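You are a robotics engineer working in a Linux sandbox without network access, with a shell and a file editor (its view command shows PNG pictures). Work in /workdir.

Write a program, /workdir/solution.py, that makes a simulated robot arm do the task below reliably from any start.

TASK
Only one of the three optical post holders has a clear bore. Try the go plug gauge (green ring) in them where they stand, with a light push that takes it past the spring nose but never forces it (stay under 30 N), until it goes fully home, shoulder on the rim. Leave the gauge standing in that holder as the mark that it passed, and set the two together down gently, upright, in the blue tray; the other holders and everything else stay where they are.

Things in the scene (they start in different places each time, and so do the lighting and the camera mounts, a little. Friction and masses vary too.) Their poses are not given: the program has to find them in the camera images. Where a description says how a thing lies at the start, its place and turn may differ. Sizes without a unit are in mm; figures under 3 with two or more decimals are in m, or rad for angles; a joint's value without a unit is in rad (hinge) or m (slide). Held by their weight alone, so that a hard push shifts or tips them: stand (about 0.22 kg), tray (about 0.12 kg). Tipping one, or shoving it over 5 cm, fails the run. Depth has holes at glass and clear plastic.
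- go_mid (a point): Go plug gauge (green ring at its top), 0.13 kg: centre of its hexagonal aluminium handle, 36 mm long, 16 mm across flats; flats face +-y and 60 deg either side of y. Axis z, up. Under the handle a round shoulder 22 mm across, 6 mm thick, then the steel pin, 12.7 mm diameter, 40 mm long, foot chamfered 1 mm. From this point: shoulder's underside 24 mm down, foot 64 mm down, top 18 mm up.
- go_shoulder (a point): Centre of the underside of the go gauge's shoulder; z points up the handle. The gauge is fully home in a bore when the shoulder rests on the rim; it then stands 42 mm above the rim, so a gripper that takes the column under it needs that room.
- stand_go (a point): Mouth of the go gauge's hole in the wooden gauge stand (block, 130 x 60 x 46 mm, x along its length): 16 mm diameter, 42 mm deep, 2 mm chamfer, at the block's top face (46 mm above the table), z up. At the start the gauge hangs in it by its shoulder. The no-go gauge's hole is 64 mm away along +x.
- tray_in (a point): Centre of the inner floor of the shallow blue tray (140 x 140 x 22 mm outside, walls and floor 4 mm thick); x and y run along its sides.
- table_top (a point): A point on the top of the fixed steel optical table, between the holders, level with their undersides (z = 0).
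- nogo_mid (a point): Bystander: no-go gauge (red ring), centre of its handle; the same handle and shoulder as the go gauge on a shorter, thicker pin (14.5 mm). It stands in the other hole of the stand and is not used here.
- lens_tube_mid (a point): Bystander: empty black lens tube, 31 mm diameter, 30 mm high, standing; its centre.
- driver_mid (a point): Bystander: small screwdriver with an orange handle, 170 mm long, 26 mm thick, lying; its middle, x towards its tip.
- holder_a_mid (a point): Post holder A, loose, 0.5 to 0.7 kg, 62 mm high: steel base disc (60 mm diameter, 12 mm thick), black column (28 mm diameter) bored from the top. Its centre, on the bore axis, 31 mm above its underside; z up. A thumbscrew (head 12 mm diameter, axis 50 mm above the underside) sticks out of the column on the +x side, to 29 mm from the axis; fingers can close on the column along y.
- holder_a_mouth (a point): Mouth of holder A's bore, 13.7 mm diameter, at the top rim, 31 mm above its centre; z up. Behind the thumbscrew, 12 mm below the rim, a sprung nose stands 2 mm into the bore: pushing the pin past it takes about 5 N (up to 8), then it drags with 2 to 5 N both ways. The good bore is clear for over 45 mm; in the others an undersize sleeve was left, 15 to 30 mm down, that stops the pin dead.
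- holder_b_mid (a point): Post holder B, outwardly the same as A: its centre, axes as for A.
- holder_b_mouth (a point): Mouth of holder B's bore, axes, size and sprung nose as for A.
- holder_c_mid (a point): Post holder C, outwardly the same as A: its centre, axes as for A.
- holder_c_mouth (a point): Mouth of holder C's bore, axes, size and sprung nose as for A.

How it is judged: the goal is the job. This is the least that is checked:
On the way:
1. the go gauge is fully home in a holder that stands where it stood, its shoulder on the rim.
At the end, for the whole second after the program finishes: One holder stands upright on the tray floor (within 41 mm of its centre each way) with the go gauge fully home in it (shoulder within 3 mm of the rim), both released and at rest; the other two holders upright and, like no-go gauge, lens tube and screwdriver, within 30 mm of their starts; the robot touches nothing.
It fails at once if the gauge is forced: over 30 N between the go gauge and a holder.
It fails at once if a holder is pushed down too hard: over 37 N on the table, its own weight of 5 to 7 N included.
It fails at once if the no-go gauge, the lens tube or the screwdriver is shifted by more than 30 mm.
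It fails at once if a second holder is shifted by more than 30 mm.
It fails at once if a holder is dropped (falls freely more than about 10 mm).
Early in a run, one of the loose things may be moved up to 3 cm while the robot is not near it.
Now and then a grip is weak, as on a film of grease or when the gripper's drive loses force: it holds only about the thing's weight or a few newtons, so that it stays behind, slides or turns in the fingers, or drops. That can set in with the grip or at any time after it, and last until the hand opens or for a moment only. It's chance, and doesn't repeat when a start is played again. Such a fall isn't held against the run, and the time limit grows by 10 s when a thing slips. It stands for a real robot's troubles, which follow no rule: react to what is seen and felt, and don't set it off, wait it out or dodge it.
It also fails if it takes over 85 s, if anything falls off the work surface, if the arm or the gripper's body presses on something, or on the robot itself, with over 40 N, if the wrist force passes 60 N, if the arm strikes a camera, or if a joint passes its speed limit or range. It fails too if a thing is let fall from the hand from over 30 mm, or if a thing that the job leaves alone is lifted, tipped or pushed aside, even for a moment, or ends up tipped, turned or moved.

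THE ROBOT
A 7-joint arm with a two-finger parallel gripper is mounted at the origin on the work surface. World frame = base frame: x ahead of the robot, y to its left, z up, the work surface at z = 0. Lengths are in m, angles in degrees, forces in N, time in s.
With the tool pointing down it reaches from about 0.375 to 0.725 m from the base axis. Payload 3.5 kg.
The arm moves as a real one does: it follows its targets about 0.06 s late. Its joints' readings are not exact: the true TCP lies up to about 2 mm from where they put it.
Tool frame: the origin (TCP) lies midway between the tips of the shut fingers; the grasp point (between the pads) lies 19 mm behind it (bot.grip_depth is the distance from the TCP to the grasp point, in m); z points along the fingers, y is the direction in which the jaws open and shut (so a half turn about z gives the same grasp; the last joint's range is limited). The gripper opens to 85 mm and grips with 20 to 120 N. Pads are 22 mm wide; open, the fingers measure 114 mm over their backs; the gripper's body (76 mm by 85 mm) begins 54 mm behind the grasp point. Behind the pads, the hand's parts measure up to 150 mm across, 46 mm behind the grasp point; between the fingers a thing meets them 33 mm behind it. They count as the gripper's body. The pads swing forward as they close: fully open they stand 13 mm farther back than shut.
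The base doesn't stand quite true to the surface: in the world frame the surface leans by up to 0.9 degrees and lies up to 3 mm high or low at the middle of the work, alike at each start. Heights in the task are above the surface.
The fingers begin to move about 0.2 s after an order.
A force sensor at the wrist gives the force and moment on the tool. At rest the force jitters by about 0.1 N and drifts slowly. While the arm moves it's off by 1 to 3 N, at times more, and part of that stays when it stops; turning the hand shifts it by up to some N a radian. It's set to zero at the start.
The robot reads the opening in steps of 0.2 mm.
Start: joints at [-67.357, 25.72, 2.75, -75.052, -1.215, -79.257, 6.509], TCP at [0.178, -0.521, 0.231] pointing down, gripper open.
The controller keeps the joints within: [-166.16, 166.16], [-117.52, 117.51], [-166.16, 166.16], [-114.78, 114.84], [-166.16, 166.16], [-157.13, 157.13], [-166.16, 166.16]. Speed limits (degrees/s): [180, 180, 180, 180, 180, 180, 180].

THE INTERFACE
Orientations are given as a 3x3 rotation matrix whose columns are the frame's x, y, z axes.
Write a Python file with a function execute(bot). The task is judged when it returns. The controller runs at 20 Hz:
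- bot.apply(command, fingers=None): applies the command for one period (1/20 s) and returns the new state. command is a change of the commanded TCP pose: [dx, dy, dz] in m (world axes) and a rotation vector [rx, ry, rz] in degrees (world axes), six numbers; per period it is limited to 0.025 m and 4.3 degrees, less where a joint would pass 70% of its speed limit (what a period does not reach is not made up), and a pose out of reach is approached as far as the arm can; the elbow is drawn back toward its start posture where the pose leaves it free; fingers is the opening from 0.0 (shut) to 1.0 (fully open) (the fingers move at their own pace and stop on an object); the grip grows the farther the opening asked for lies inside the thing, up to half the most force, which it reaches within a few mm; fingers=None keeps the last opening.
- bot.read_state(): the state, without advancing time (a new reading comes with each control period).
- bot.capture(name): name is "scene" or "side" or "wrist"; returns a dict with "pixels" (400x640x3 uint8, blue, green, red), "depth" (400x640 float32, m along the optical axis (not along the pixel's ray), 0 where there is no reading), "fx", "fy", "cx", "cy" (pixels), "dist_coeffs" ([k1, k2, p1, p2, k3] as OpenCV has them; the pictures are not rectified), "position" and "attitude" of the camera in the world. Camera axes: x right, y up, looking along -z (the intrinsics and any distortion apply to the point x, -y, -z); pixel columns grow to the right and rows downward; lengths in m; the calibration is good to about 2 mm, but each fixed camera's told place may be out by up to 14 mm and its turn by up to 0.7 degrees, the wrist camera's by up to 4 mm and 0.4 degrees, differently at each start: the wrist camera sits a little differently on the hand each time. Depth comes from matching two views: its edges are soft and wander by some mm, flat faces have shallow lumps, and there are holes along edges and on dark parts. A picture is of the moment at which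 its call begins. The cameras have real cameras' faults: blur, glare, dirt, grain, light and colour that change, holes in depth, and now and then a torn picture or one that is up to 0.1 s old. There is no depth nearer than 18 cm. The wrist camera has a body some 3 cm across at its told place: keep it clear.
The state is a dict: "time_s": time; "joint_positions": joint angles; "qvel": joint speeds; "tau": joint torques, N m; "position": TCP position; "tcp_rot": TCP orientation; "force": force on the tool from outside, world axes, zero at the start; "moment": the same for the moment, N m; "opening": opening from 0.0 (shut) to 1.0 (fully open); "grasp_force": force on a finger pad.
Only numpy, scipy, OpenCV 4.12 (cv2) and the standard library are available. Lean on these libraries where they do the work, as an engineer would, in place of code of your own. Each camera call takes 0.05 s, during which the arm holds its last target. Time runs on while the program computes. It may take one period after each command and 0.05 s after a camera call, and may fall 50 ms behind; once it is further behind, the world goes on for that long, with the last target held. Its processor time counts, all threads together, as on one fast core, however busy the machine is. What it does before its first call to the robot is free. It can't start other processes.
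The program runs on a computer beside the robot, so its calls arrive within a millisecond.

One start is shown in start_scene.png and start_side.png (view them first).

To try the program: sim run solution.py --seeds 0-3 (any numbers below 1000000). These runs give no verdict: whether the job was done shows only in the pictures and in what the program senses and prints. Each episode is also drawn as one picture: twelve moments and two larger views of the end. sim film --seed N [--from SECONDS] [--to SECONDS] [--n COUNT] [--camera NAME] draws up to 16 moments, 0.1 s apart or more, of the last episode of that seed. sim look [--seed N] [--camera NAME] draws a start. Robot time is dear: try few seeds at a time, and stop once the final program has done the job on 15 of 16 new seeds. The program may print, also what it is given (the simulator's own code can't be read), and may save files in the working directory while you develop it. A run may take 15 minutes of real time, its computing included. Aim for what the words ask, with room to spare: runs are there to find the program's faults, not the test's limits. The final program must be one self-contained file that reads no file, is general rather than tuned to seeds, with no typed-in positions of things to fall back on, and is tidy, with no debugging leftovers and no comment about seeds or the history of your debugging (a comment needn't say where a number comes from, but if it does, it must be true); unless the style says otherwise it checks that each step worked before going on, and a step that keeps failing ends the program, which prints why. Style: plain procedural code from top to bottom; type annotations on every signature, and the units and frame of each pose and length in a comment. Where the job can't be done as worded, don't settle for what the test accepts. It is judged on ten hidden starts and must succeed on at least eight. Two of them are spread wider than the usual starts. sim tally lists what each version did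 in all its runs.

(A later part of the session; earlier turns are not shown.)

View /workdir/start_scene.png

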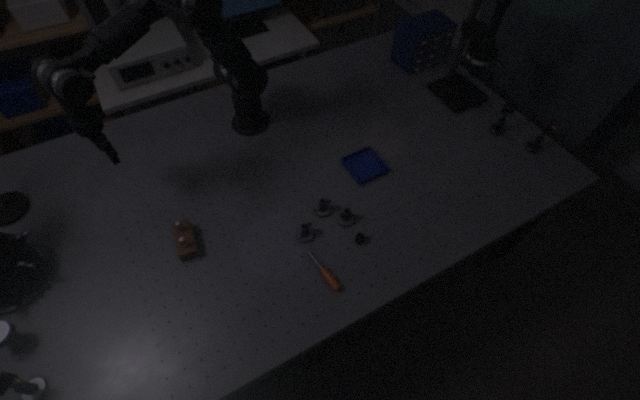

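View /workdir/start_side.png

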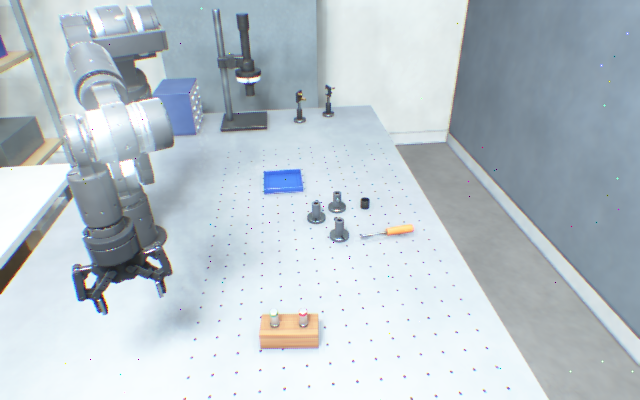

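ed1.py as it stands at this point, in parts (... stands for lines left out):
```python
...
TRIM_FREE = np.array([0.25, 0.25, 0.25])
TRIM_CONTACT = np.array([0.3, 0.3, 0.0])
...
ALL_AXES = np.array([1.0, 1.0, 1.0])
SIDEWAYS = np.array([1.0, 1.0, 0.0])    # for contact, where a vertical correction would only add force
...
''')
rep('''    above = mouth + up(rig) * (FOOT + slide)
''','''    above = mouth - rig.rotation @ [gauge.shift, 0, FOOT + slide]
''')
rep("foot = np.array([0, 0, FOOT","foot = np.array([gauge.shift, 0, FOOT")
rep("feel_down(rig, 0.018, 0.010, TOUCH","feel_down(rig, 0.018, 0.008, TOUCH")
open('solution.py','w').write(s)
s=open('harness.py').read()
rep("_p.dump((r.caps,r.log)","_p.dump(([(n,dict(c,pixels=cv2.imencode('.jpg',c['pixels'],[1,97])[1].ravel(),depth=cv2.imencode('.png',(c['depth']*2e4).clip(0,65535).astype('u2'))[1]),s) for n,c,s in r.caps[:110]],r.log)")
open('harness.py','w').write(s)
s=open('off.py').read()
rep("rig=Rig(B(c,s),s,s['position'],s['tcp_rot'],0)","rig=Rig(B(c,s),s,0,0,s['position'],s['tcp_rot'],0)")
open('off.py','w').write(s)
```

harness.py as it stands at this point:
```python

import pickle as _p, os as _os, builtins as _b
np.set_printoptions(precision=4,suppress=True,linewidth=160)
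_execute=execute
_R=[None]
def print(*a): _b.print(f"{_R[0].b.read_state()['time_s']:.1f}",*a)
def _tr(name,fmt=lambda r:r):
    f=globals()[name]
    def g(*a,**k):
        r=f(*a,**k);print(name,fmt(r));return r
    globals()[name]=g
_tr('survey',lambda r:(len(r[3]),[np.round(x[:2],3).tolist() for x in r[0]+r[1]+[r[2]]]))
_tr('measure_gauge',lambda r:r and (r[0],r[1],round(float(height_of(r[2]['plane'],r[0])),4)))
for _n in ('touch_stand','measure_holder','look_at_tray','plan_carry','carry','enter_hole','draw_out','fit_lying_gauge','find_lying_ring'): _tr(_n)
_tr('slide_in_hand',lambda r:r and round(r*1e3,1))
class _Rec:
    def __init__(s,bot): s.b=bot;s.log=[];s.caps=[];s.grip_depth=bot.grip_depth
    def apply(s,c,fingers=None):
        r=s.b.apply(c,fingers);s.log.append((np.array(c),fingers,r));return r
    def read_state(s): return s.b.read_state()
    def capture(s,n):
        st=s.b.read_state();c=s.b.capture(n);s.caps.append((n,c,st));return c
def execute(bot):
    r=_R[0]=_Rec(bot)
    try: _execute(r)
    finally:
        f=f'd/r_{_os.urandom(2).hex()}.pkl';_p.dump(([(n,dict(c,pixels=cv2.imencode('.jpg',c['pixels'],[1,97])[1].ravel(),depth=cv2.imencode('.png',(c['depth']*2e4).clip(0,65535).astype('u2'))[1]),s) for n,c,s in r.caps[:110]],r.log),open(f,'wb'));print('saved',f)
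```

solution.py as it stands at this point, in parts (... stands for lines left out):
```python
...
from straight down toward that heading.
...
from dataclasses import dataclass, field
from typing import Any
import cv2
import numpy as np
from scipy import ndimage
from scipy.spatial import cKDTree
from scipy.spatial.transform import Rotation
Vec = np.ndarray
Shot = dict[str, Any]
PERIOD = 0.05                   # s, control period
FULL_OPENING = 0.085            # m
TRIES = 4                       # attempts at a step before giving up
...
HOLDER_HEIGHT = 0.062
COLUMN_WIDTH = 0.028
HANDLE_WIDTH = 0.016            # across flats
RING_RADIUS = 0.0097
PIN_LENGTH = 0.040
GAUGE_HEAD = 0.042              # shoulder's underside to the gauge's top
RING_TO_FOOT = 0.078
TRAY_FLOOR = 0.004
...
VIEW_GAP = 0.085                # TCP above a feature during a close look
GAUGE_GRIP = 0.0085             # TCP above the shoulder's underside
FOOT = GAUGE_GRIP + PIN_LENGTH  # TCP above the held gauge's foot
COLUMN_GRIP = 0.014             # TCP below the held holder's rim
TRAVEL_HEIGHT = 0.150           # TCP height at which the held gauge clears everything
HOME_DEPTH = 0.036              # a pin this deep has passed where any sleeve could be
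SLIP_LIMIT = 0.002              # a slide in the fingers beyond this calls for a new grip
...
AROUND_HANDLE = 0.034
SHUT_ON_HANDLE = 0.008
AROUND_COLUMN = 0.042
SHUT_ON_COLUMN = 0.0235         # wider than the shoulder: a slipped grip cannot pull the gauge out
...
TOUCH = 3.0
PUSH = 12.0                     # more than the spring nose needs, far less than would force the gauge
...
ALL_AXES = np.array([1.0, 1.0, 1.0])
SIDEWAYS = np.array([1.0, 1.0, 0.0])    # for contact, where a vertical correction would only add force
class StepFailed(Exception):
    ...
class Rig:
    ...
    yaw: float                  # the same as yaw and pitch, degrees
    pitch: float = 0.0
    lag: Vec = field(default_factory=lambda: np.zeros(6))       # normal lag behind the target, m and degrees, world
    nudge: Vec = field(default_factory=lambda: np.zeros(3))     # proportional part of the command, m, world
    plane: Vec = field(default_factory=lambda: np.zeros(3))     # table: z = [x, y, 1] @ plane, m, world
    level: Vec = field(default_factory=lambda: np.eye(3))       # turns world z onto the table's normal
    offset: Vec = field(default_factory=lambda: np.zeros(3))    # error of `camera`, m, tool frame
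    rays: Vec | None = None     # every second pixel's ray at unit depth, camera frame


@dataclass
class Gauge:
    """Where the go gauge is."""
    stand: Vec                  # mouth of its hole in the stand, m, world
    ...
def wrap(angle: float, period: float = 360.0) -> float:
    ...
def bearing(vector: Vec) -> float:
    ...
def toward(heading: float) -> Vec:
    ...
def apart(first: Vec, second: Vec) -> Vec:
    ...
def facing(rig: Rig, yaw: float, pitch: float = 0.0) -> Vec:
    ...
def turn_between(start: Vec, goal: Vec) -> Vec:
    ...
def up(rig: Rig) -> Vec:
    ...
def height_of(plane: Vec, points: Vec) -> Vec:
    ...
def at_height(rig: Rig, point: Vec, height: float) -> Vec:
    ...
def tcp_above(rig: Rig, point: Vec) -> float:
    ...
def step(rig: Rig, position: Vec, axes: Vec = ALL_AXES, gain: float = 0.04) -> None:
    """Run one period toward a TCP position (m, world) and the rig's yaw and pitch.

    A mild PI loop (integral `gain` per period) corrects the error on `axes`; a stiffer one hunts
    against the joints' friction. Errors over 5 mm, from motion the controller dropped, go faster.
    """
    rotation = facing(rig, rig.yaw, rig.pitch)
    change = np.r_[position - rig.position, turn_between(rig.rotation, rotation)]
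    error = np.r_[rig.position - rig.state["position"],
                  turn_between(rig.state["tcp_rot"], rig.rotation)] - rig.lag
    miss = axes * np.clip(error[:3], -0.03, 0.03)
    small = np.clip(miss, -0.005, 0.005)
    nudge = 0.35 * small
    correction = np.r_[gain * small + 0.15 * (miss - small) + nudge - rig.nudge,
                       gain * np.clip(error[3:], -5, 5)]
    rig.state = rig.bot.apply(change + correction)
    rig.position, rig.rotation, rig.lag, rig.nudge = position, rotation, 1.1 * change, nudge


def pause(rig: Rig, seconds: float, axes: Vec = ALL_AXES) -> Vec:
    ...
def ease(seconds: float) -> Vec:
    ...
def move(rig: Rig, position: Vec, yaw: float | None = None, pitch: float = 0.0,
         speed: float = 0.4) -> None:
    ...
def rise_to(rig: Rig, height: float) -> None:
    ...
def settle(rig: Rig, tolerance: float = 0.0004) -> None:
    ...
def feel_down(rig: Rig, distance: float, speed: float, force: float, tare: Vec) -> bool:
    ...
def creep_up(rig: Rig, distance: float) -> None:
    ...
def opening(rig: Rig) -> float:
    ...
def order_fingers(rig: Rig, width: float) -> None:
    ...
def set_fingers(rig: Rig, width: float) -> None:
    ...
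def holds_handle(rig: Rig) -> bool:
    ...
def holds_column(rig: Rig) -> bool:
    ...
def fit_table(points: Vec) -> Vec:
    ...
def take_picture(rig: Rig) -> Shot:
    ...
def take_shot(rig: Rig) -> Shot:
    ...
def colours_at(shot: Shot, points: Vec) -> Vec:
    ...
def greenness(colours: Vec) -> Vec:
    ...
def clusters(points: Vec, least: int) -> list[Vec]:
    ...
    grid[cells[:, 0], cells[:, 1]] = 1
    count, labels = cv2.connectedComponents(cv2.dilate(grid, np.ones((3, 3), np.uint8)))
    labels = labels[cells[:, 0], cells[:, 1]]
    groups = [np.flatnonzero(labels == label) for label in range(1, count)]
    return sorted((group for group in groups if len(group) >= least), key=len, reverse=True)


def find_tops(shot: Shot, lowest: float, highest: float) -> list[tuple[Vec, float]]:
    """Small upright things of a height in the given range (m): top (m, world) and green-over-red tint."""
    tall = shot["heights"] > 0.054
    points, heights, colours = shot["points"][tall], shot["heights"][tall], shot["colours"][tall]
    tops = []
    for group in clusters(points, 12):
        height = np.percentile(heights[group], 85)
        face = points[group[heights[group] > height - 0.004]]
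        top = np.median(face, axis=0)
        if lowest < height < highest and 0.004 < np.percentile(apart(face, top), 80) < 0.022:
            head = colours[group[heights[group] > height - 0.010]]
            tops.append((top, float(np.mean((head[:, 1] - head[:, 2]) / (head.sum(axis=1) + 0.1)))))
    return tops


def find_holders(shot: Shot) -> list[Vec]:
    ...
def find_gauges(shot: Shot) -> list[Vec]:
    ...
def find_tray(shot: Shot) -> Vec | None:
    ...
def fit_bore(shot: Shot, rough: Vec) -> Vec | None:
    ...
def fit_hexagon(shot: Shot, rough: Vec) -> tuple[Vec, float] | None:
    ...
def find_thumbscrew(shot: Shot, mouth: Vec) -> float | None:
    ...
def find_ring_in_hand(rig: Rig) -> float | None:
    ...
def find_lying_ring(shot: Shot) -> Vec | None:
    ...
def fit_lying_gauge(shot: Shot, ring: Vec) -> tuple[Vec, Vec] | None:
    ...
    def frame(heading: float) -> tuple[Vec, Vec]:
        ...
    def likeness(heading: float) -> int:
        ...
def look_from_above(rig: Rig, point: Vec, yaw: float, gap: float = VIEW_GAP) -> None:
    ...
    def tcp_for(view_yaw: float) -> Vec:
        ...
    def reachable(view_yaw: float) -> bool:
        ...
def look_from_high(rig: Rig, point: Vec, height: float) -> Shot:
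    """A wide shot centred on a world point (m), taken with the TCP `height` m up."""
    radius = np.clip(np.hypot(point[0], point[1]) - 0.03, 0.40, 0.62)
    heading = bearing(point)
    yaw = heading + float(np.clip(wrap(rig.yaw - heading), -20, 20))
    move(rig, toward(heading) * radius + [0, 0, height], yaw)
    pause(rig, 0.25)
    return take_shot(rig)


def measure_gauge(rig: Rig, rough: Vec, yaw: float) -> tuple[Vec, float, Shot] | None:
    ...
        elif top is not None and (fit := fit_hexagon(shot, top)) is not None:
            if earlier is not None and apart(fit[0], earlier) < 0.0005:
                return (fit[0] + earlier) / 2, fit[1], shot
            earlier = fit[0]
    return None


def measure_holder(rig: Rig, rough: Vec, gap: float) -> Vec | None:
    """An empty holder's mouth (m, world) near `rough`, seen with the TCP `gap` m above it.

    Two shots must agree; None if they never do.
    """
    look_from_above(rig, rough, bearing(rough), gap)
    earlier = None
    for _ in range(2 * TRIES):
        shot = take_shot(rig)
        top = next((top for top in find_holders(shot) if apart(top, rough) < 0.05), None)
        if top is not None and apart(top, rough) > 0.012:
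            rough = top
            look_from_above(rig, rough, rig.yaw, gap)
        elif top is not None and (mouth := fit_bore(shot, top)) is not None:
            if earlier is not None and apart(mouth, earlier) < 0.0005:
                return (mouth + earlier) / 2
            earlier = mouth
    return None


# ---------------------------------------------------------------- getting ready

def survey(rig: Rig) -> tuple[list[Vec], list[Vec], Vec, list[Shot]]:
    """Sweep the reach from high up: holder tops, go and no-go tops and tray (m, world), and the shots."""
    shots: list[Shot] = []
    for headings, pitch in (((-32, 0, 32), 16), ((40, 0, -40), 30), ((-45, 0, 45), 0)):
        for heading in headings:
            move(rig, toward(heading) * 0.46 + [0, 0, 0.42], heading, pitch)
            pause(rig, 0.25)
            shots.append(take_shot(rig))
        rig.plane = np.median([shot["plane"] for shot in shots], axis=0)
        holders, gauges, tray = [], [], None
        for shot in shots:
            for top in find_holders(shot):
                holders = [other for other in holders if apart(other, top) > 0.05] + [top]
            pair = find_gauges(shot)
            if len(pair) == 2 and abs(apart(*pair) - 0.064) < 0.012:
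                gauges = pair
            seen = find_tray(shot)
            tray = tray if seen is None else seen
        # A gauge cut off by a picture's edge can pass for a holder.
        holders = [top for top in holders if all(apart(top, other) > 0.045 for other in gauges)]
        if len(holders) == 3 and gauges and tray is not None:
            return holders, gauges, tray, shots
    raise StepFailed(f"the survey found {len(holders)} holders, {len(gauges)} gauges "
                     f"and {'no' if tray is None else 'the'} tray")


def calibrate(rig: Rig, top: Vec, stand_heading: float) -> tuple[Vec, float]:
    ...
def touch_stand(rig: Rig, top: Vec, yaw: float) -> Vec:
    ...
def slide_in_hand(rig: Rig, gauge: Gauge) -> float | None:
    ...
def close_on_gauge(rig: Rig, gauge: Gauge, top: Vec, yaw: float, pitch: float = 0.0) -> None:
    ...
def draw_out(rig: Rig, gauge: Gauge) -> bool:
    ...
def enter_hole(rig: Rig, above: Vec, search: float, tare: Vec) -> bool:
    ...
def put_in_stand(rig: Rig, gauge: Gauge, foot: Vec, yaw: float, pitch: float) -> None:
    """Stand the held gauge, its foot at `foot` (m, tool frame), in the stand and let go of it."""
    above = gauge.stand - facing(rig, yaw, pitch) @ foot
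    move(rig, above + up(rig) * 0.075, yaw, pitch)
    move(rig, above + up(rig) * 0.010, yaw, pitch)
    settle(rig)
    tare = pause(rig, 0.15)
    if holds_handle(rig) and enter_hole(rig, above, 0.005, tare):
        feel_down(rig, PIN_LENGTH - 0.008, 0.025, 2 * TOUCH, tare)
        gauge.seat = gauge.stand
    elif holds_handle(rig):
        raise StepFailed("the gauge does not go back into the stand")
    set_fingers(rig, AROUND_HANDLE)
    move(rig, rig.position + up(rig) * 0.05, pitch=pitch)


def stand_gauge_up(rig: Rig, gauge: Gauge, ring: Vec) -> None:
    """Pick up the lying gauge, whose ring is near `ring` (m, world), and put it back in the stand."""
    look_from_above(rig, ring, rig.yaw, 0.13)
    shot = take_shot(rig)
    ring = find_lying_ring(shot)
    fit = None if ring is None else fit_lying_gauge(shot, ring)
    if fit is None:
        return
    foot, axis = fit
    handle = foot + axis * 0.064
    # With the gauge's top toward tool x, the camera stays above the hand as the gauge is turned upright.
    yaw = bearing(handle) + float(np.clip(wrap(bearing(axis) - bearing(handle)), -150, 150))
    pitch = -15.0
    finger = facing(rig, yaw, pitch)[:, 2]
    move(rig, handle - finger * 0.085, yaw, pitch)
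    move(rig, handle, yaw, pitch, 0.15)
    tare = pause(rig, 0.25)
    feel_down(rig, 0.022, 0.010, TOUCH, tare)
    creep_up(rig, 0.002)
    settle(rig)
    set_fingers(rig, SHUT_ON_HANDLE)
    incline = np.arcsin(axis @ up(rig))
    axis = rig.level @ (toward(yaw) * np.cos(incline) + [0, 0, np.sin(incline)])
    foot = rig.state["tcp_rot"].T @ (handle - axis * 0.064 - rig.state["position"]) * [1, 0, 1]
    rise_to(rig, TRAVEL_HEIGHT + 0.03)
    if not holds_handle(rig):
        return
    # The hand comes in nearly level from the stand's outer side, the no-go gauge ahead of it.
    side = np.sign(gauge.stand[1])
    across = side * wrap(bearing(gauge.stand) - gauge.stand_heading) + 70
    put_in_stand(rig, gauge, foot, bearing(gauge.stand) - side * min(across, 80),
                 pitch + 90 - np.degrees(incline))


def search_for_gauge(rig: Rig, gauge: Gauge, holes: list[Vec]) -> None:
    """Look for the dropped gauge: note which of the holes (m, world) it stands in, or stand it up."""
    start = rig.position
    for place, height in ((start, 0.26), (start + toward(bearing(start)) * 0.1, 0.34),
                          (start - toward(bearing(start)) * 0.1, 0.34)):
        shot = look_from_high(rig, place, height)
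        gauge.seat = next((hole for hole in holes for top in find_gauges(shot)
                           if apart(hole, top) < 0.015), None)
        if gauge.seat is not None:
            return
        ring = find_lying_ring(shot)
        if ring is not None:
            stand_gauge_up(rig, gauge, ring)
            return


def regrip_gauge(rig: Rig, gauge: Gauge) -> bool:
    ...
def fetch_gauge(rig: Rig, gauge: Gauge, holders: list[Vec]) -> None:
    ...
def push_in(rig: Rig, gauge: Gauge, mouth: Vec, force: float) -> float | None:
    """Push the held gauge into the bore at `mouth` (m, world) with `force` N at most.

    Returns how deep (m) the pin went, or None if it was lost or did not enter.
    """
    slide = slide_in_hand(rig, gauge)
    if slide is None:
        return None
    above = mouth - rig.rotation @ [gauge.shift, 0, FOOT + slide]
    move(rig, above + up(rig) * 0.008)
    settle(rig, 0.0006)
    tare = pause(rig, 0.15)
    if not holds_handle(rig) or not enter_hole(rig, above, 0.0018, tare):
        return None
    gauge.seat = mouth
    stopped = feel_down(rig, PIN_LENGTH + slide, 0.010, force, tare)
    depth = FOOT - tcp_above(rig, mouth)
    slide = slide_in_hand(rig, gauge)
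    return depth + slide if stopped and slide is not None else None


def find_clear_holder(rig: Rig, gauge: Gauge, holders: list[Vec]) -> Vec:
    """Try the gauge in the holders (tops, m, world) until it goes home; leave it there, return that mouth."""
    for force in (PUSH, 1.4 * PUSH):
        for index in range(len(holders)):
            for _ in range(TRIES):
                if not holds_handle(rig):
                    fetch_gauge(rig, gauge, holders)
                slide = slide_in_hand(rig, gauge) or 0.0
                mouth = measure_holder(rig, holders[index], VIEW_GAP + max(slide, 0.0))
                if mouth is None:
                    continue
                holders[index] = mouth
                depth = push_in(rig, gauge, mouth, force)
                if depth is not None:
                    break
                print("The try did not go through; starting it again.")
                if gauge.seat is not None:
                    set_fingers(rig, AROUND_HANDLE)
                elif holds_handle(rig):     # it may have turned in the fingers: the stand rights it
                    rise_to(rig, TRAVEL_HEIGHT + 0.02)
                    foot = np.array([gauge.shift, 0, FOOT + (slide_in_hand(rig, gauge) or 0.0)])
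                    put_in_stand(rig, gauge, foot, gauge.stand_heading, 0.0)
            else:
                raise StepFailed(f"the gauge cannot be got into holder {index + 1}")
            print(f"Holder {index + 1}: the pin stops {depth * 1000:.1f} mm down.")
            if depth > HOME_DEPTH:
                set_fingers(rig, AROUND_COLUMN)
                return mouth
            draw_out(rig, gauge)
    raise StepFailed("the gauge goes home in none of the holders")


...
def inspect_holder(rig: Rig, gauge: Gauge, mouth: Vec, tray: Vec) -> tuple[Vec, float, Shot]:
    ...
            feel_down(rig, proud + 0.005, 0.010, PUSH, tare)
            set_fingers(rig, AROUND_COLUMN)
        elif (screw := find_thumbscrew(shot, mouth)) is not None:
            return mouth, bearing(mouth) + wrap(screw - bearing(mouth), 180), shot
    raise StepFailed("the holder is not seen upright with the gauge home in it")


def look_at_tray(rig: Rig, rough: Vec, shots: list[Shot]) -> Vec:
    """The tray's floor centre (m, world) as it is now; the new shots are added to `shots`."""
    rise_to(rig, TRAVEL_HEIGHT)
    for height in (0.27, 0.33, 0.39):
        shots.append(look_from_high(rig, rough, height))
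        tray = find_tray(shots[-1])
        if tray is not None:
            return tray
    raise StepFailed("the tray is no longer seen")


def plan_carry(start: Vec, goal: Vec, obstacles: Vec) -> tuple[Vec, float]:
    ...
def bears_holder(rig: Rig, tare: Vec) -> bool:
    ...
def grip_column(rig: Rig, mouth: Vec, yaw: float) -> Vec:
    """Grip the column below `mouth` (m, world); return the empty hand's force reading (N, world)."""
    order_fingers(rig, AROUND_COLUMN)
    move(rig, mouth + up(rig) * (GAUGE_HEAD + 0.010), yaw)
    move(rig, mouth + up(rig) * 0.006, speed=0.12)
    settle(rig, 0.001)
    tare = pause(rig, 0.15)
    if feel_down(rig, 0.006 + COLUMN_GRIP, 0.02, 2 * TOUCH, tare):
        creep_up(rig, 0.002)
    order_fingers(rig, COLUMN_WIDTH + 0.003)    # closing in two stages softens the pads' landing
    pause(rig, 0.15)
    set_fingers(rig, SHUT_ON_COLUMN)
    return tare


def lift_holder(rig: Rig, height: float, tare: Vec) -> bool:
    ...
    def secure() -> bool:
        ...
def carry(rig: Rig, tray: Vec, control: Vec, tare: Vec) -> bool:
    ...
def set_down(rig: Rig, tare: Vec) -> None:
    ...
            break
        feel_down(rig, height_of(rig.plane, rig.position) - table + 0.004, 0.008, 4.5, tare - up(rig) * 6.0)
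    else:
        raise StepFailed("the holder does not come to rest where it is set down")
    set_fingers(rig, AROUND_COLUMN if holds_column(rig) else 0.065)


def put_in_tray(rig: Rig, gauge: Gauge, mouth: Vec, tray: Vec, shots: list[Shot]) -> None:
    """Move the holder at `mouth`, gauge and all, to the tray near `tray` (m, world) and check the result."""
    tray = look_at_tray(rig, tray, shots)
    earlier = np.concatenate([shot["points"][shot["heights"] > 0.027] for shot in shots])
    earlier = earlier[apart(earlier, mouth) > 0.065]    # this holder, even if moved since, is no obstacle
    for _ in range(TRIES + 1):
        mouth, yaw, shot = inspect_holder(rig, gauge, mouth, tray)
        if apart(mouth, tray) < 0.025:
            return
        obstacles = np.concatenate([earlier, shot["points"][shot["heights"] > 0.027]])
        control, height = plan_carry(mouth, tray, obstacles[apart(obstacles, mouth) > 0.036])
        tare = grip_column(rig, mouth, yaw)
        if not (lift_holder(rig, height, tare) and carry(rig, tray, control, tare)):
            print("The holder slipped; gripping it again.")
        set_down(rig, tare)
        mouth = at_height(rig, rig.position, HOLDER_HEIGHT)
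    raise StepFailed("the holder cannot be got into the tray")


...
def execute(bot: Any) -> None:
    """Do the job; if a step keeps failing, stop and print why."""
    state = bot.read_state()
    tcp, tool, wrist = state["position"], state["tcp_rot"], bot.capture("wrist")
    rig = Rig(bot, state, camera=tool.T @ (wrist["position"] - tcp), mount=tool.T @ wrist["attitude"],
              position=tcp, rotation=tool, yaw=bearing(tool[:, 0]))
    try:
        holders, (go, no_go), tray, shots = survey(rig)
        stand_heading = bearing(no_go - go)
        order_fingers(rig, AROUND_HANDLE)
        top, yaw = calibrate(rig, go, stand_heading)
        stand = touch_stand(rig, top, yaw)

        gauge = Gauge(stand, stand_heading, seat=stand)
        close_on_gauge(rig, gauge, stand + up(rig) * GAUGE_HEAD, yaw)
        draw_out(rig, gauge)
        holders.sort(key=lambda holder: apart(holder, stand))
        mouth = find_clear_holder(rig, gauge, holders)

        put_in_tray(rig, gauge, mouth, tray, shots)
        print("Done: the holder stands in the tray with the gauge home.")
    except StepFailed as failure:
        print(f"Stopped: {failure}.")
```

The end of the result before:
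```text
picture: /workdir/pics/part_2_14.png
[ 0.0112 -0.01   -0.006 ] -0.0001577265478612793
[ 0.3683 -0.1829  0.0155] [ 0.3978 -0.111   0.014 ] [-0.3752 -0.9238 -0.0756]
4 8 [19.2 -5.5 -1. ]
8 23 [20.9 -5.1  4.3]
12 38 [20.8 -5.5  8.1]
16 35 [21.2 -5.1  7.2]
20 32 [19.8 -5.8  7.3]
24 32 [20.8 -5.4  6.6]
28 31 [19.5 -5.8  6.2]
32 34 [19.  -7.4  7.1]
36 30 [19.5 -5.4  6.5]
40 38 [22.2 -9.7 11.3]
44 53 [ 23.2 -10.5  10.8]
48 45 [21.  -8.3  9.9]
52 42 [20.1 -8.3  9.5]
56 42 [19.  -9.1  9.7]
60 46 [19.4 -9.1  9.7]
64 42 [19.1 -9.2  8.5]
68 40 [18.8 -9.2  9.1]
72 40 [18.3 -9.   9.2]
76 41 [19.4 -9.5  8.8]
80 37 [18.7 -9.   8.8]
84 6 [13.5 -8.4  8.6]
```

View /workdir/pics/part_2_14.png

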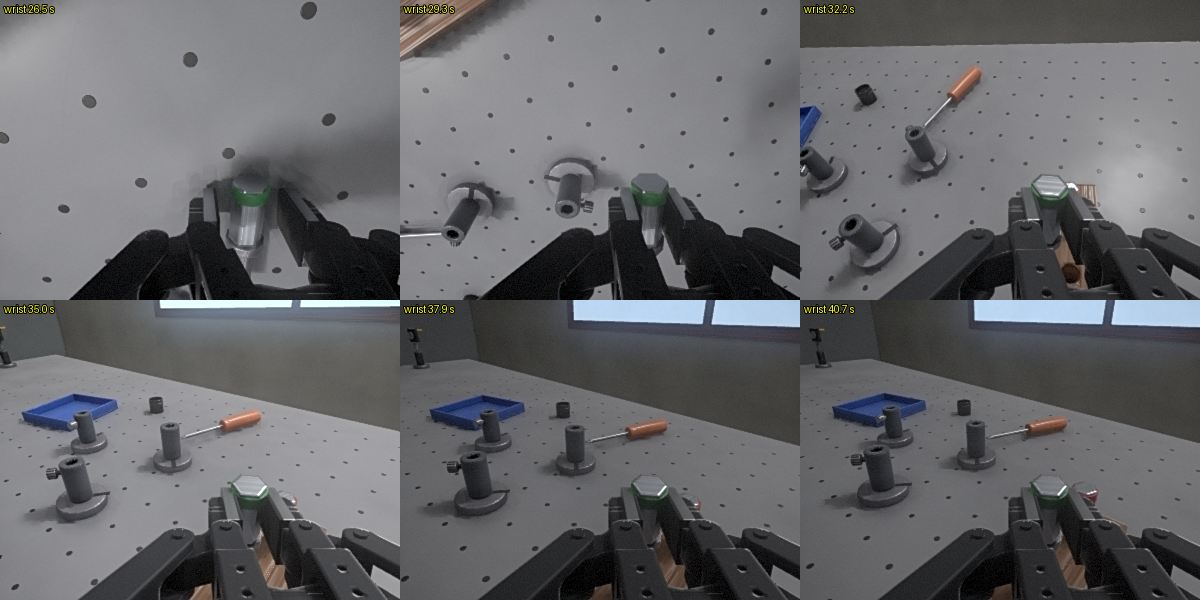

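```bash
cd /workdir; python3 -c "
import pickle,numpy as np
np.set_printoptions(precision=1,suppress=True,linewidth=200)
for f,t0,t1 in (('8fff',35,50),('cc88',22,34)):
  c,log=pickle.load(open(f'd/r_{f}.pkl','rb'))
  S=[s for c,f,s in log if t0<s['time_s']<t1];F=np.array([s['force'] for s in S]);M=np.array([s['moment'] for s in S])
  for i in range(14,len(S)-3):
    if F[i,2]>4 and F[i,2]==F[i-3:i+4,2].max():
      b=[j for j in range(i-14,i) if F[j,2]<.6];df=F[i-1:i+2].mean(0)-np.median(F[b],0);dm=M[i-1:i+2].mean(0)-np.median(M[b],0)
      r=np.cross(df,dm)/(df@df);R=S[i]['tcp_rot']
      print(round(S[i]['time_s'],1),S[i]['position']*1e3,df,dm*1e3,R.T@r*1e3,R.T@df)
"; sim film --seed 14 --from 36.4 --to 38.4 --n 2 --camera side;sim film --seed 14 --from 36.4 --to 38.4 --n 2 --camera scene; python3 -c "
import cv2;print(cv2.imread('pics/part_3_14.png').shape)"
```

View /workdir/pics/film_19_14.png

```text
36.3 [ 475.6 -321.3  111.9] [-1.2  0.7  7.1] [ 966.  -861.5  213.7] [ 40.6 -13.  175.8] [ 6.9 -1.4 -1.7]
38.4 [ 479.5 -317.7  112.2] [-1.3  0.1  7.3] [1000.  -883.1  175.1] [ 51.6 -12.7 173.9] [ 7.  -0.9 -2.2]
38.7 [ 479.9 -317.8  112.3] [-1.5  0.3  6.2] [ 844.  -684.8  224.2] [ 50.3 -20.9 164.9] [ 6.  -1.2 -2. ]
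40.8 [ 472.1 -324.7  111.2] [-0.7 -0.5  7.3] [ 999.3 -978.8   76.7] [ 53.9  -1.9 181.8] [ 7.1 -0.  -2.1]
41.1 [ 472.5 -324.6  111.2] [-1.3 -0.1  7.1] [ 950.1 -853.8  188.5] [ 53.2 -11.6 169.2] [ 6.9 -0.7 -2.2]
43.2 [ 474.4 -316.5  112. ] [-1.4 -0.1  7.6] [1014.2 -917.   151.3] [ 54.8 -10.  168.5] [ 7.3 -0.8 -2.4]
45.6 [ 477.1 -325.6  111.9] [-1.4 -0.3  7.2] [ 966.  -862.   196.5] [ 58.4 -12.4 168.2] [ 6.9 -0.7 -2.4]
47.4 [ 471.  -319.9  111.5] [-1.  -0.4  8.1] [1065.1 -965.7  103.7] [ 50.5  -8.6 168.1] [ 7.8 -0.3 -2.4]
49.6 [ 480.2 -322.3  112.2] [-1.1 -0.1  7.7] [1043.5 -965.1  117. ] [ 49.4  -7.  176.3] [ 7.5 -0.6 -2.1]
23.3 [655.  -80.1  96.5] [-1.1  1.9 11.9] [436.1 179.6   6.8] [-18.1 -33.9   6.3] [ -1.1  -1.6 -11.9]
32.9 [549.7  20.5  72. ] [-3.2  1.  11.3] [256.2 590.1   2. ] [-47.2 -23.2  14.4] [ -3.   -1.  -11.4]
picture: /workdir/pics/part_3_14.png
picture: /workdir/pics/part_4_14.png
(450, 1200, 3)
```

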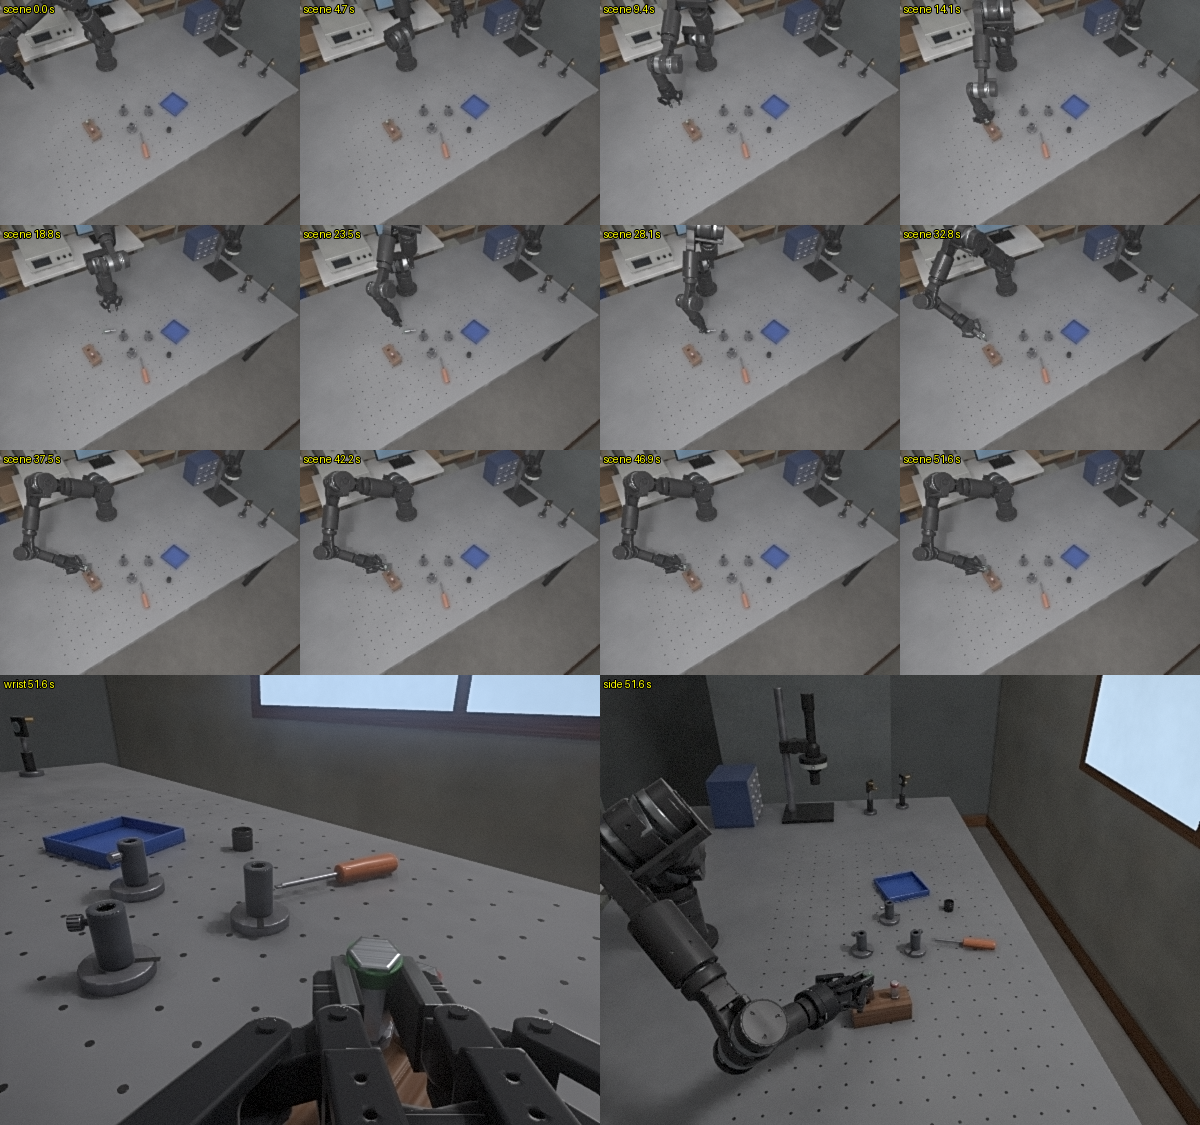

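```bash
cd /workdir; cat > ed3.py <<'E'
exec(open('ed.py').read())
rep('''    miss = axes * np.clip(error[:3], -0.03, 0.03)
    small = np.clip(miss, -0.005, 0.005)
    nudge = 0.35 * small
    correction = np.r_[gain * small + 0.15 * (miss - small) + nudge - rig.nudge,
                       gain * np.clip(error[3:], -5, 5)]
''','''    band = np.repeat([0.005, 1.0], 3)
    error = np.clip(error, -6 * band, 6 * band) * np.r_[axes, 1, 1, 1]
    small = np.clip(error, -band, band)
    nudge = 0.35 * small[:3]
    correction = gain * small + 0.15 * (error - small) + np.r_[nudge - rig.nudge, 0, 0, 0]
''')
rep("Errors over 5 mm, from motion the controller dropped, go faster.","Errors beyond 5 mm or 1 degree mean that the controller dropped\n    some motion, and are made up faster.")
rep('''    rays: Vec | None = None ''','''    views: list[Shot] = field(default_factory=list)             # the wide shots so far
    rays: Vec | None = None ''')
rep('''    pause(rig, 0.25)
    return take_shot(rig)
''','''    pause(rig, 0.25)
    rig.views.append(take_shot(rig))
    return rig.views[-1]
''')
rep('''-> tuple[list[Vec], list[Vec], Vec, list[Shot]]:
    """Sweep the reach from high up: holder tops, go and no-go tops and tray (m, world), and the shots."""
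    shots: list[Shot] = []
''','''-> tuple[list[Vec], list[Vec], Vec]:
    """Sweep the reach from high up: the holders' tops, the go and no-go tops, and the tray (m, world)."""
''')
rep("            shots.append(take_shot(rig))","            rig.views.append(take_shot(rig))")
rep('''for shot in shots], axis=0)''','''for shot in rig.views], axis=0)''')
rep("        for shot in shots:\n","        for shot in rig.views:\n")
rep("return holders, gauges, tray, shots","return holders, gauges, tray")
rep(''', rough: Vec, shots: list[Shot]) -> Vec:
    """The tray's floor centre (m, world) as it is now; the new shots are added to `shots`."""''',''', rough: Vec) -> Vec:
    """The centre of the tray's floor (m, world) as it is now."""''')
rep('''        shots.append(look_from_high(rig, rough, height))
        tray = find_tray(shots[-1])
''','''        tray = find_tray(look_from_high(rig, rough, height))
''')
rep("tray: Vec, shots: list[Shot]) -> None","tray: Vec) -> None")
rep("look_at_tray(rig, tray, shots)","look_at_tray(rig, tray)")
rep('''np.concatenate([shot["points"][shot["heights"] > 0.027] for shot in shots])''',"points_above(rig.views, 0.027)")
rep('''shot["points"][shot["heights"] > 0.027]])''',"points_above([shot], 0.027)])")
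rep("tray, shots = survey","tray = survey");rep("mouth, tray, shots)","mouth, tray)")
rep('''def find_tops(''','''def points_above(shots: list[Shot], height: float) -> Vec:
    """The shots' world points (m) that lie more than `height` m above the table."""
    return np.concatenate([shot["points"][shot["heights"] > height] for shot in shots])


def find_tops(''')
rep('''    move(rig, above + up(rig) * 0.075, yaw, pitch)
''','''    move(rig, above + up(rig) * 0.075, yaw)     # yaw first: pitched outward, the wrist runs out of range
    move(rig, rig.position, yaw, pitch)
''')
rep('''    move(rig, rig.position + up(rig) * 0.05, pitch=pitch)
''','''    move(rig, rig.position + up(rig) * 0.06, pitch=pitch)
    move(rig, rig.position)
''')
a=s.index('def stand_gauge_up');b=s.index('def search_for_gauge')
s=s[:a]+'''def hand_fits(rig: Rig, place: Vec, yaw: float, pitch: float, obstacles: Vec) -> bool:
    """Whether the hand, open around the handle, can come straight down at `place` among the obstacles (m, world)."""
    heights = height_of(rig.plane, obstacles)
    ahead, aside = (obstacles - place) @ toward(yaw), (obstacles - place) @ toward(yaw + 90)
    # The hand's half thickness and half width, with a margin, by height above the fingertips.
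    thickness = np.interp(heights, [0.035, 0.045, 0.065, 0.075], [0.015, 0.024, 0.024, 0.044])
    width = np.interp(heights, [0.030, 0.050], [0.034, 0.056])
    overhang = -np.tan(np.radians(pitch)) * heights
    return np.sum((ahead > -thickness) & (ahead < thickness + overhang) & (abs(aside) < width)) < 8


def pinch_from_table(rig: Rig, place: Vec, yaw: float, pitch: float) -> bool:
    """Close the fingertips, just off the table, around `place` (m, world); False if they cannot get down."""
    move(rig, at_height(rig, place, 0.11), yaw, pitch)
    move(rig, at_height(rig, place, 0.07), yaw, pitch)
    tare = pause(rig, 0.2)
    if not feel_down(rig, 0.060, 0.04, 2 * TOUCH, tare):
        feel_down(rig, 0.018, 0.008, TOUCH, tare)
    if height_of(rig.plane, rig.state["position"]) > 0.009:
        rise_to(rig, TRAVEL_HEIGHT)
        return False
    creep_up(rig, 0.002)
    settle(rig, 0.0007)
    order_fingers(rig, HANDLE_WIDTH + 0.005)
    pause(rig, 0.15)
    set_fingers(rig, SHUT_ON_HANDLE)
    return True


def lay_in_the_open(rig: Rig, obstacles: Vec) -> None:
    """Lay the pinched gauge down again where it is well clear of the obstacles (m, world)."""
    here = rig.position
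    places = here + np.mgrid[-0.2:0.201:0.02, -0.2:0.201:0.02, 0:1].reshape(3, -1).T
    places = places[abs(np.hypot(places[:, 0], places[:, 1]) - 0.56) < 0.12]
    room = cKDTree(obstacles[:, :2]).query(places[:, :2])[0].clip(max=0.13)
    place = places[np.argmax(room - 0.1 * apart(places, here))]
    rise_to(rig, 0.11)
    move(rig, at_height(rig, place, 0.11))
    move(rig, at_height(rig, place, 0.025))
    feel_down(rig, 0.030, 0.015, TOUCH, pause(rig, 0.2))
    set_fingers(rig, AROUND_HANDLE)
    rise_to(rig, 0.11)


def stand_gauge_up(rig: Rig, gauge: Gauge, ring: Vec) -> None:
    """Pick up the lying gauge, whose ring is near `ring` (m, world), and put it back in the stand.

    If the hand does not fit around its handle, it is first moved into the open by its pin.
    """
    for _ in range(2):
        look_from_above(rig, ring, rig.yaw, 0.13)
        shot = take_shot(rig)
        ring = find_lying_ring(shot)
        fit = None if ring is None else fit_lying_gauge(shot, ring)
        if fit is None:
            return
        foot, axis = fit
        handle, pin = foot + axis * 0.064, foot + axis * 0.015
        obstacles = points_above([shot, rig.views[-1]], 0.008)
        on_axis = foot + np.outer(np.clip((obstacles - foot) @ axis, 0, PIN_LENGTH + GAUGE_HEAD), axis)
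        obstacles = obstacles[np.linalg.norm(obstacles - on_axis, axis=1) > 0.016]
        # With the gauge's top toward tool x, the camera stays above the hand as the gauge is turned upright.
        yaw, pitch = bearing(handle) + float(np.clip(wrap(bearing(axis) - bearing(handle)), -150, 150)), -15.0
        if hand_fits(rig, handle, yaw, pitch, obstacles) and pinch_from_table(rig, handle, yaw, pitch):
            break
        yaw = bearing(pin) + wrap(bearing(axis) - bearing(pin), 180)
        if not (hand_fits(rig, pin, yaw, 0.0, obstacles) and pinch_from_table(rig, pin, yaw, 0.0)):
            raise StepFailed("the dropped gauge lies where the hand cannot get at it")
        lay_in_the_open(rig, np.concatenate([obstacles, points_above(rig.views, 0.012)]))
        ring = at_height(rig, rig.position + axis * 0.03, 0.015)
    else:
        return
    incline = np.arcsin(axis @ up(rig))
    axis = rig.level @ (toward(yaw) * np.cos(incline) + [0, 0, np.sin(incline)])
    foot = rig.state["tcp_rot"].T @ (handle - axis * 0.064 - rig.state["position"]) * [1, 0, 1]
    rise_to(rig, TRAVEL_HEIGHT + 0.03)
    if holds_handle(rig):
        # The hand comes in nearly level from the stand's outer side, the no-go gauge ahead of it.
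        side = np.sign(gauge.stand[1])
        across = side * wrap(bearing(gauge.stand) - gauge.stand_heading) + 70
        put_in_stand(rig, gauge, foot, bearing(gauge.stand) - side * min(across, 85),
                     pitch + 90 - np.degrees(incline))


'''+s[b:]
open('solution.py','w').write(s)
s=open('harness.py').read()
rep("len(r[3]),","")
rep("'find_lying_ring')","'find_lying_ring','hand_fits','pinch_from_table')")
open('harness.py','w').write(s)
E
python3 ed3.py
(cat solution.py harness.py inj.py; cat <<'E'
_arm('measure_holder',0.8)
_sf=set_fingers
def set_fingers(rig,w):
    if rig.pitch<-10: rig.bot.capture('wrist')
    _sf(rig,w)
    if rig.pitch<-10: rig.bot.capture('wrist')
_ps=put_in_stand
def put_in_stand(rig,g,foot,*a):
    rig.bot.capture('wrist');print('foot',foot,a);_ps(rig,g,foot,*a)
_eh=enter_hole
def enter_hole(rig,above,search,tare):
    if rig.pitch<10: return _eh(rig,above,search,tare)
    rig.bot.capture('wrist');rig.bot.capture('side')
    if feel_down(rig, tcp_above(rig, above) + 0.006, 0.010, 2.5 * TOUCH, tare): rig.bot.capture('wrist');rig.bot.capture('side');return False
    return True
E
) > dev.py; sim run dev.py --seeds 13-14
```

```text
seed 13: stopped at 105.01 s: out of time (105.01 s, 0.57 s of it while the program computed)
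  peaks (forces smoothed over 0.04 s; joint_speed as a share of its limit): {'wrist_N': 15.12, 'joint_speed': 0.49}
  printed:
    4.8 survey [[0.604, 0.003], [0.468, 0.237], [0.443, 0.056], [0.422, -0.407], [0.484, -0.42], [0.421, 0.358]]
    8.1 measure_gauge (array([ 0.4219, -0.4043,  0.0933]), 0.0, 0.088)
    10.4 measure_gauge (array([ 0.4223, -0.4066,  0.0927]), 0.0, 0.088)
    13.3 touch_stand [ 0.4236 -0.4059  0.0499]
    15.9 slide_in_hand -0.0
    16.5 draw_out True
    16.6 slide_in_hand -0.3
    17.4 INJECT
    19.7 measure_holder [0.6046 0.0049 0.0643]
    19.7 slide_in_hand None
    19.7 The try did not go through; starting it again.
    21.3 find_lying_ring [0.5622 0.025  0.0162]
    22.3 find_lying_ring [0.5615 0.0257 0.0169]
    22.3 fit_lying_gauge (array([ 0.5283, -0.0446,  0.0164]), array([ 0.4281,  0.8999, -0.0832]))
    22.3 hand_fits False
    22.3 hand_fits True
    28.6 pinch_from_table True
    34.9 find_lying_ring [ 0.482  -0.0943  0.0173]
    34.9 fit_lying_gauge (array([ 0.4487, -0.1646,  0.0163]), array([ 0.4236,  0.9018, -0.0859]))
    34.9 hand_fits True
    40.6 pinch_from_table True
    41.6 foot [-0.0645 -0.      0.0063] (np.float64(41.21997653661822), np.float64(79.42158138034137))
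    53.5 measure_gauge (array([ 0.423 , -0.4069,  0.0921]), 9.0, 0.0878)
    57.9 slide_in_hand 0.0
    58.5 draw_out True
    58.6 slide_in_hand -0.1
    60.4 measure_holder [0.6044 0.0045 0.0643]
    60.5 slide_in_hand -0.5
    63.0 enter_hole True
    64.5 slide_in_hand -0.5
    64.5 Holder 1: the pin stops 17.4 mm down.
    65.4 slide_in_hand -0.5
    65.9 draw_out True
    66.0 slide_in_hand -0.7
    67.4 measure_holder [0.4348 0.051  0.0613]
    67.5 slide_in_hand 0.2
    70.5 enter_hole True
    74.2 slide_in_hand 0.1
    74.2 Holder 2: the pin stops 39.8 mm down.
    76.9 look_at_tray [0.4204 0.3563 0.0004]
    79.0 measure_gauge (array([0.4348, 0.0513, 0.1033]), 36.0, 0.104)
    79.0 plan_carry (array([0.3078, 0.2335, 0.0309]), 0.035)
    83.4 The holder slipped; gripping it again.
    85.8 measure_gauge (array([0.4358, 0.0513, 0.1033]), 36.0, 0.104)
    85.9 plan_carry (array([0.3083, 0.2335, 0.0309]), 0.035)
    90.2 The holder slipped; gripping it again.
    92.8 measure_gauge (array([0.4357, 0.051 , 0.1033]), 36.0, 0.104)
    92.8 plan_carry (array([0.3083, 0.2333, 0.0309]), 0.035)
    101.4 carry True
seed 14: stopped at 85.00 s: out of time (85.0 s, 0.35 s of it while the program computed)
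  peaks (forces smoothed over 0.04 s; joint_speed as a share of its limit): {'wrist_N': 15.54, 'joint_speed': 0.61}
  printed:
    4.8 survey [[0.555, 0.055], [0.603, -0.093], [0.475, -0.09], [0.471, -0.322], [0.532, -0.315], [0.613, 0.227]]
    7.4 measure_gauge (array([ 0.4717, -0.3232,  0.0915]), 54.0, 0.0882)
    9.3 measure_gauge (array([ 0.4693, -0.3252,  0.0909]), 54.0, 0.0881)
    12.1 touch_stand [ 0.4723 -0.3264  0.0497]
    15.5 slide_in_hand 0.0
    16.0 draw_out True
    16.1 slide_in_hand 0.0
    17.0 INJECT
    17.8 measure_holder [ 0.4727 -0.0895  0.0633]
    17.8 slide_in_hand None
    17.8 The try did not go through; starting it again.
    19.5 find_lying_ring [ 0.3704 -0.1831  0.0149]
    20.7 find_lying_ring [ 0.3694 -0.1826  0.0161]
    20.7 fit_lying_gauge (array([ 0.3944, -0.109 ,  0.015 ]), array([-0.3213, -0.9436, -0.0802]))
    20.7 hand_fits True
    28.1 pinch_from_table True
    29.1 foot [-0.0646  0.      0.0055] (np.float64(50.351698890715234), np.float64(80.19950141606024))
    43.3 measure_gauge (array([ 0.4722, -0.327 ,  0.092 ]), 18.0, 0.0882)
    47.0 slide_in_hand 0.0
    47.6 draw_out True
    47.7 slide_in_hand 0.0
    49.9 measure_holder [ 0.4725 -0.0893  0.0633]
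    50.0 slide_in_hand -0.0
    52.4 enter_hole True
    53.9 slide_in_hand -0.0
    53.9 Holder 1: the pin stops 18.2 mm down.
    54.9 slide_in_hand -0.0
    55.4 draw_out True
    55.5 slide_in_hand -0.0
    57.5 measure_holder [ 0.6128 -0.1021  0.0654]
    57.6 slide_in_hand 0.0
    60.4 enter_hole True
    63.0 slide_in_hand -0.0
    63.0 Holder 2: the pin stops 28.2 mm down.
    64.1 slide_in_hand 0.0
    64.6 draw_out True
    64.7 slide_in_hand 0.1
    65.9 measure_holder [0.5587 0.0519 0.0631]
    66.0 slide_in_hand -0.1
    68.5 enter_hole True
    72.2 slide_in_hand -0.2
    72.2 Holder 3: the pin stops 39.8 mm down.
    74.7 look_at_tray [0.6102 0.226  0.004 ]
    76.2 measure_gauge (array([0.5586, 0.0517, 0.1052]), 6.0, 0.1041)
    76.2 plan_carry (array([0.5846, 0.1385, 0.0335]), 0.035)
    83.5 carry True
    Exception ignored in: <_io.TextIOWrapper mode='rw' encoding='UTF-8'>
    Traceback (most recent call last):
    BrokenPipeError: [Errno 32] Broken pipe
seed 13 drawn, picture: /workdir/pics/film_21_13.png
seed 14 drawn, picture: /workdir/pics/film_21_14.png
2 run
```

```bash
cd /workdir; cat > ed4.py <<'E'
exec(open('ed.py').read())
rep("PIN_LENGTH + slide, 0.010, force","PIN_LENGTH + slide, 0.013, force")
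rep("tcp_above(rig, above) + 0.006, 0.010,","tcp_above(rig, above) + 0.006, 0.012,")
rep('''    move(rig, above + up(rig) * 0.010, yaw, pitch)
    settle(rig)
''','''    move(rig, above + up(rig) * 0.008, yaw, pitch)
    settle(rig, 0.0015)
''')
rep('''    move(rig, above + up(rig) * 0.075, yaw)     # yaw first: pitched outward, the wrist runs out of range
    move(rig, rig.position, yaw, pitch)
''','''    move(rig, above + up(rig) * 0.075, yaw)     # yaw first: pitched outward, the wrist runs out of range
    move(rig, above + up(rig) * 0.030, yaw, pitch)
''')
rep('''    move(rig, rig.position + up(rig) * 0.06, pitch=pitch)
    move(rig, rig.position)
''','''    move(rig, rig.position + up(rig) * 0.04, pitch=pitch)
    move(rig, at_height(rig, rig.position, TRAVEL_HEIGHT + 0.03))
''')
rep('''    move(rig, at_height(rig, place, 0.11), yaw, pitch)
    move(rig, at_height(rig, place, 0.07), yaw, pitch)
    tare = pause(rig, 0.2)
    if not feel_down(rig, 0.060, 0.04, 2 * TOUCH, tare):
''','''    move(rig, at_height(rig, place, 0.10), yaw, pitch)
    move(rig, at_height(rig, place, 0.07), yaw, pitch)
    tare = pause(rig, 0.15)
    if not feel_down(rig, 0.061, 0.045, 2 * TOUCH, tare):
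''')
rep("    settle(rig, 0.0007)\n","    settle(rig, 0.001)\n")
open('solution.py','w').write(s)
E
python3 ed4.py
(cat solution.py harness.py inj.py; echo "_arm('carry',1.3)") > dev.py; sim run dev.py --seeds 15
(cat solution.py harness.py inj.py; echo "_arm('draw_out',0.3,2)") > dev.py; sim run dev.py --seeds 12
(cat solution.py harness.py inj.py; echo "_arm('enter_hole',-0.1)") > dev.py; sim run dev.py --seeds 16
```

```text
seed 15: ran (60.13 s, 0.38 s of it while the program computed)
  peaks (forces smoothed over 0.04 s; joint_speed as a share of its limit): {'wrist_N': 18.74, 'joint_speed': 0.46}
  printed:
    4.8 survey [[0.433, -0.074], [0.481, 0.115], [0.529, 0.264], [0.52, -0.182], [0.581, -0.173], [0.551, 0.41]]
    8.0 measure_gauge (array([ 0.528 , -0.1872,  0.0927]), 15.0, 0.0878)
    10.2 measure_gauge (array([ 0.5212, -0.1848,  0.0921]), 15.0, 0.0876)
    13.2 touch_stand [ 0.5241 -0.1897  0.0489]
    16.5 slide_in_hand 0.1
    17.1 draw_out True
    17.2 slide_in_hand -0.0
    18.7 measure_holder [ 0.4363 -0.0821  0.0628]
    18.8 slide_in_hand 0.0
    21.3 enter_hole True
    23.3 slide_in_hand -0.3
    23.3 Holder 1: the pin stops 28.4 mm down.
    24.5 slide_in_hand -0.1
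    25.0 draw_out True
    25.1 slide_in_hand -0.2
    26.7 measure_holder [0.4877 0.1121 0.0617]
    26.8 slide_in_hand -0.0
    29.0 enter_hole True
    31.9 slide_in_hand -0.2
    31.9 Holder 2: the pin stops 40.3 mm down.
    34.6 look_at_tray [0.5514 0.4048 0.0025]
    36.2 measure_gauge (array([0.4875, 0.1118, 0.1036]), 15.0, 0.1036)
    36.2 plan_carry (array([0.3698, 0.288 , 0.0322]), 0.035)
    43.1 INJECT
    43.6 carry False
    43.6 The holder slipped; gripping it again.
    46.0 measure_gauge (array([0.4432, 0.2585, 0.1015]), 9.0, 0.1036)
    46.0 plan_carry (array([0.4376, 0.3014, 0.0312]), 0.035)
    53.5 carry True
    58.6 measure_gauge (array([0.5509, 0.4059, 0.1059]), 9.0, 0.1078)
    58.6 Done: the holder stands in the tray with the gauge home.
    58.8 saved d/r_5ee7.pkl
seed 15 drawn, picture: /workdir/pics/film_22_15.png
1 run
seed 12: ran (60.55 s, 0.3 s of it while the program computed)
  peaks (forces smoothed over 0.04 s; joint_speed as a share of its limit): {'wrist_N': 13.78, 'joint_speed': 0.45}
  printed:
    4.8 survey [[0.546, 0.024], [0.581, 0.187], [0.646, -0.067], [0.602, -0.31], [0.667, -0.312], [0.421, 0.415]]
    7.5 measure_gauge (array([ 0.6073, -0.3155,  0.0949]), 12.0, 0.0879)
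    9.9 measure_gauge (array([ 0.6059, -0.3139,  0.0943]), 12.0, 0.088)
    12.9 touch_stand [ 0.6065 -0.3159  0.0515]
    16.4 slide_in_hand -0.1
    17.0 draw_out True
    17.1 slide_in_hand -0.5
    19.9 measure_holder [ 0.6557 -0.0805  0.0661]
    20.0 slide_in_hand -0.3
    22.2 enter_hole True
    23.5 slide_in_hand -0.2
    23.5 Holder 1: the pin stops 18.6 mm down.
    23.9 INJECT
    24.5 slide_in_hand 4.0
    24.9 The gauge slipped; gripping it again.
    25.4 draw_out False
    27.4 measure_gauge (array([ 0.6521, -0.0803,  0.13  ]), 54.0, 0.1261)
    30.6 slide_in_hand 0.0
    31.1 draw_out True
    31.2 slide_in_hand -0.1
    32.8 measure_holder [0.5497 0.0202 0.0636]
    32.9 slide_in_hand 0.2
    36.4 enter_hole True
    39.3 slide_in_hand -0.1
    39.3 Holder 2: the pin stops 40.0 mm down.
    42.4 look_at_tray [0.4202 0.41   0.    ]
    44.4 measure_gauge (array([0.5492, 0.02  , 0.1055]), 3.0, 0.1041)
    44.4 plan_carry (array([0.485 , 0.1847, 0.0317]), 0.035)
    54.0 carry True
    59.0 measure_gauge (array([0.4189, 0.4113, 0.1039]), 0.0, 0.1079)
    59.0 Done: the holder stands in the tray with the gauge home.
    59.2 saved d/r_9ee0.pkl
seed 12 drawn, picture: /workdir/pics/film_23_12.png
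1 run
seed 16: ran (81.23 s, 0.42 s of it while the program computed)
  peaks (forces smoothed over 0.04 s; joint_speed as a share of its limit): {'wrist_N': 15.47, 'joint_speed': 0.48}
  printed:
    4.8 survey [[0.655, -0.138], [0.573, -0.045], [0.506, 0.038], [0.4, 0.256], [0.465, 0.245], [0.564, -0.391]]
    6.2 measure_gauge (array([0.4034, 0.2537, 0.0851]), 48.0, 0.0882)
    8.3 measure_gauge (array([0.4024, 0.2588, 0.0853]), 48.0, 0.0881)
    11.2 touch_stand [0.4061 0.2562 0.0428]
    14.8 slide_in_hand -0.1
    15.3 draw_out True
    15.4 slide_in_hand -0.1
    16.9 measure_holder [0.5109 0.0388 0.0624]
    17.0 slide_in_hand -0.0
    17.9 INJECT
    31.6 enter_hole False
    31.6 The try did not go through; starting it again.
    32.3 slide_in_hand 33.2
    35.8 enter_hole True
    39.6 measure_gauge (array([0.4066, 0.2568, 0.0849]), 54.0, 0.0883)
    43.0 slide_in_hand 0.1
    43.6 draw_out True
    43.7 slide_in_hand 0.1
    45.1 measure_holder [0.5113 0.0371 0.0624]
    45.2 slide_in_hand 0.1
    50.5 enter_hole True
    52.5 slide_in_hand -0.0
    52.5 Holder 1: the pin stops 28.5 mm down.
    53.8 slide_in_hand 0.1
    54.2 draw_out True
    54.4 slide_in_hand 0.1
    55.4 measure_holder [ 0.5779 -0.0458  0.0642]
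    55.5 slide_in_hand 0.2
    57.6 enter_hole True
    60.6 slide_in_hand 0.1
    60.6 Holder 2: the pin stops 40.5 mm down.
    63.4 look_at_tray [ 0.5659 -0.3937  0.0094]
    65.3 measure_gauge (array([ 0.5768, -0.0459,  0.1061]), 54.0, 0.1042)
    65.3 plan_carry (array([ 0.5717, -0.2201,  0.0367]), 0.035)
    74.4 carry True
    79.7 measure_gauge (array([ 0.564 , -0.3921,  0.1137]), 54.0, 0.1081)
    79.7 Done: the holder stands in the tray with the gauge home.
    79.9 saved d/r_60f3.pkl
seed 16 drawn, picture: /workdir/pics/film_24_16.png
1 run
```

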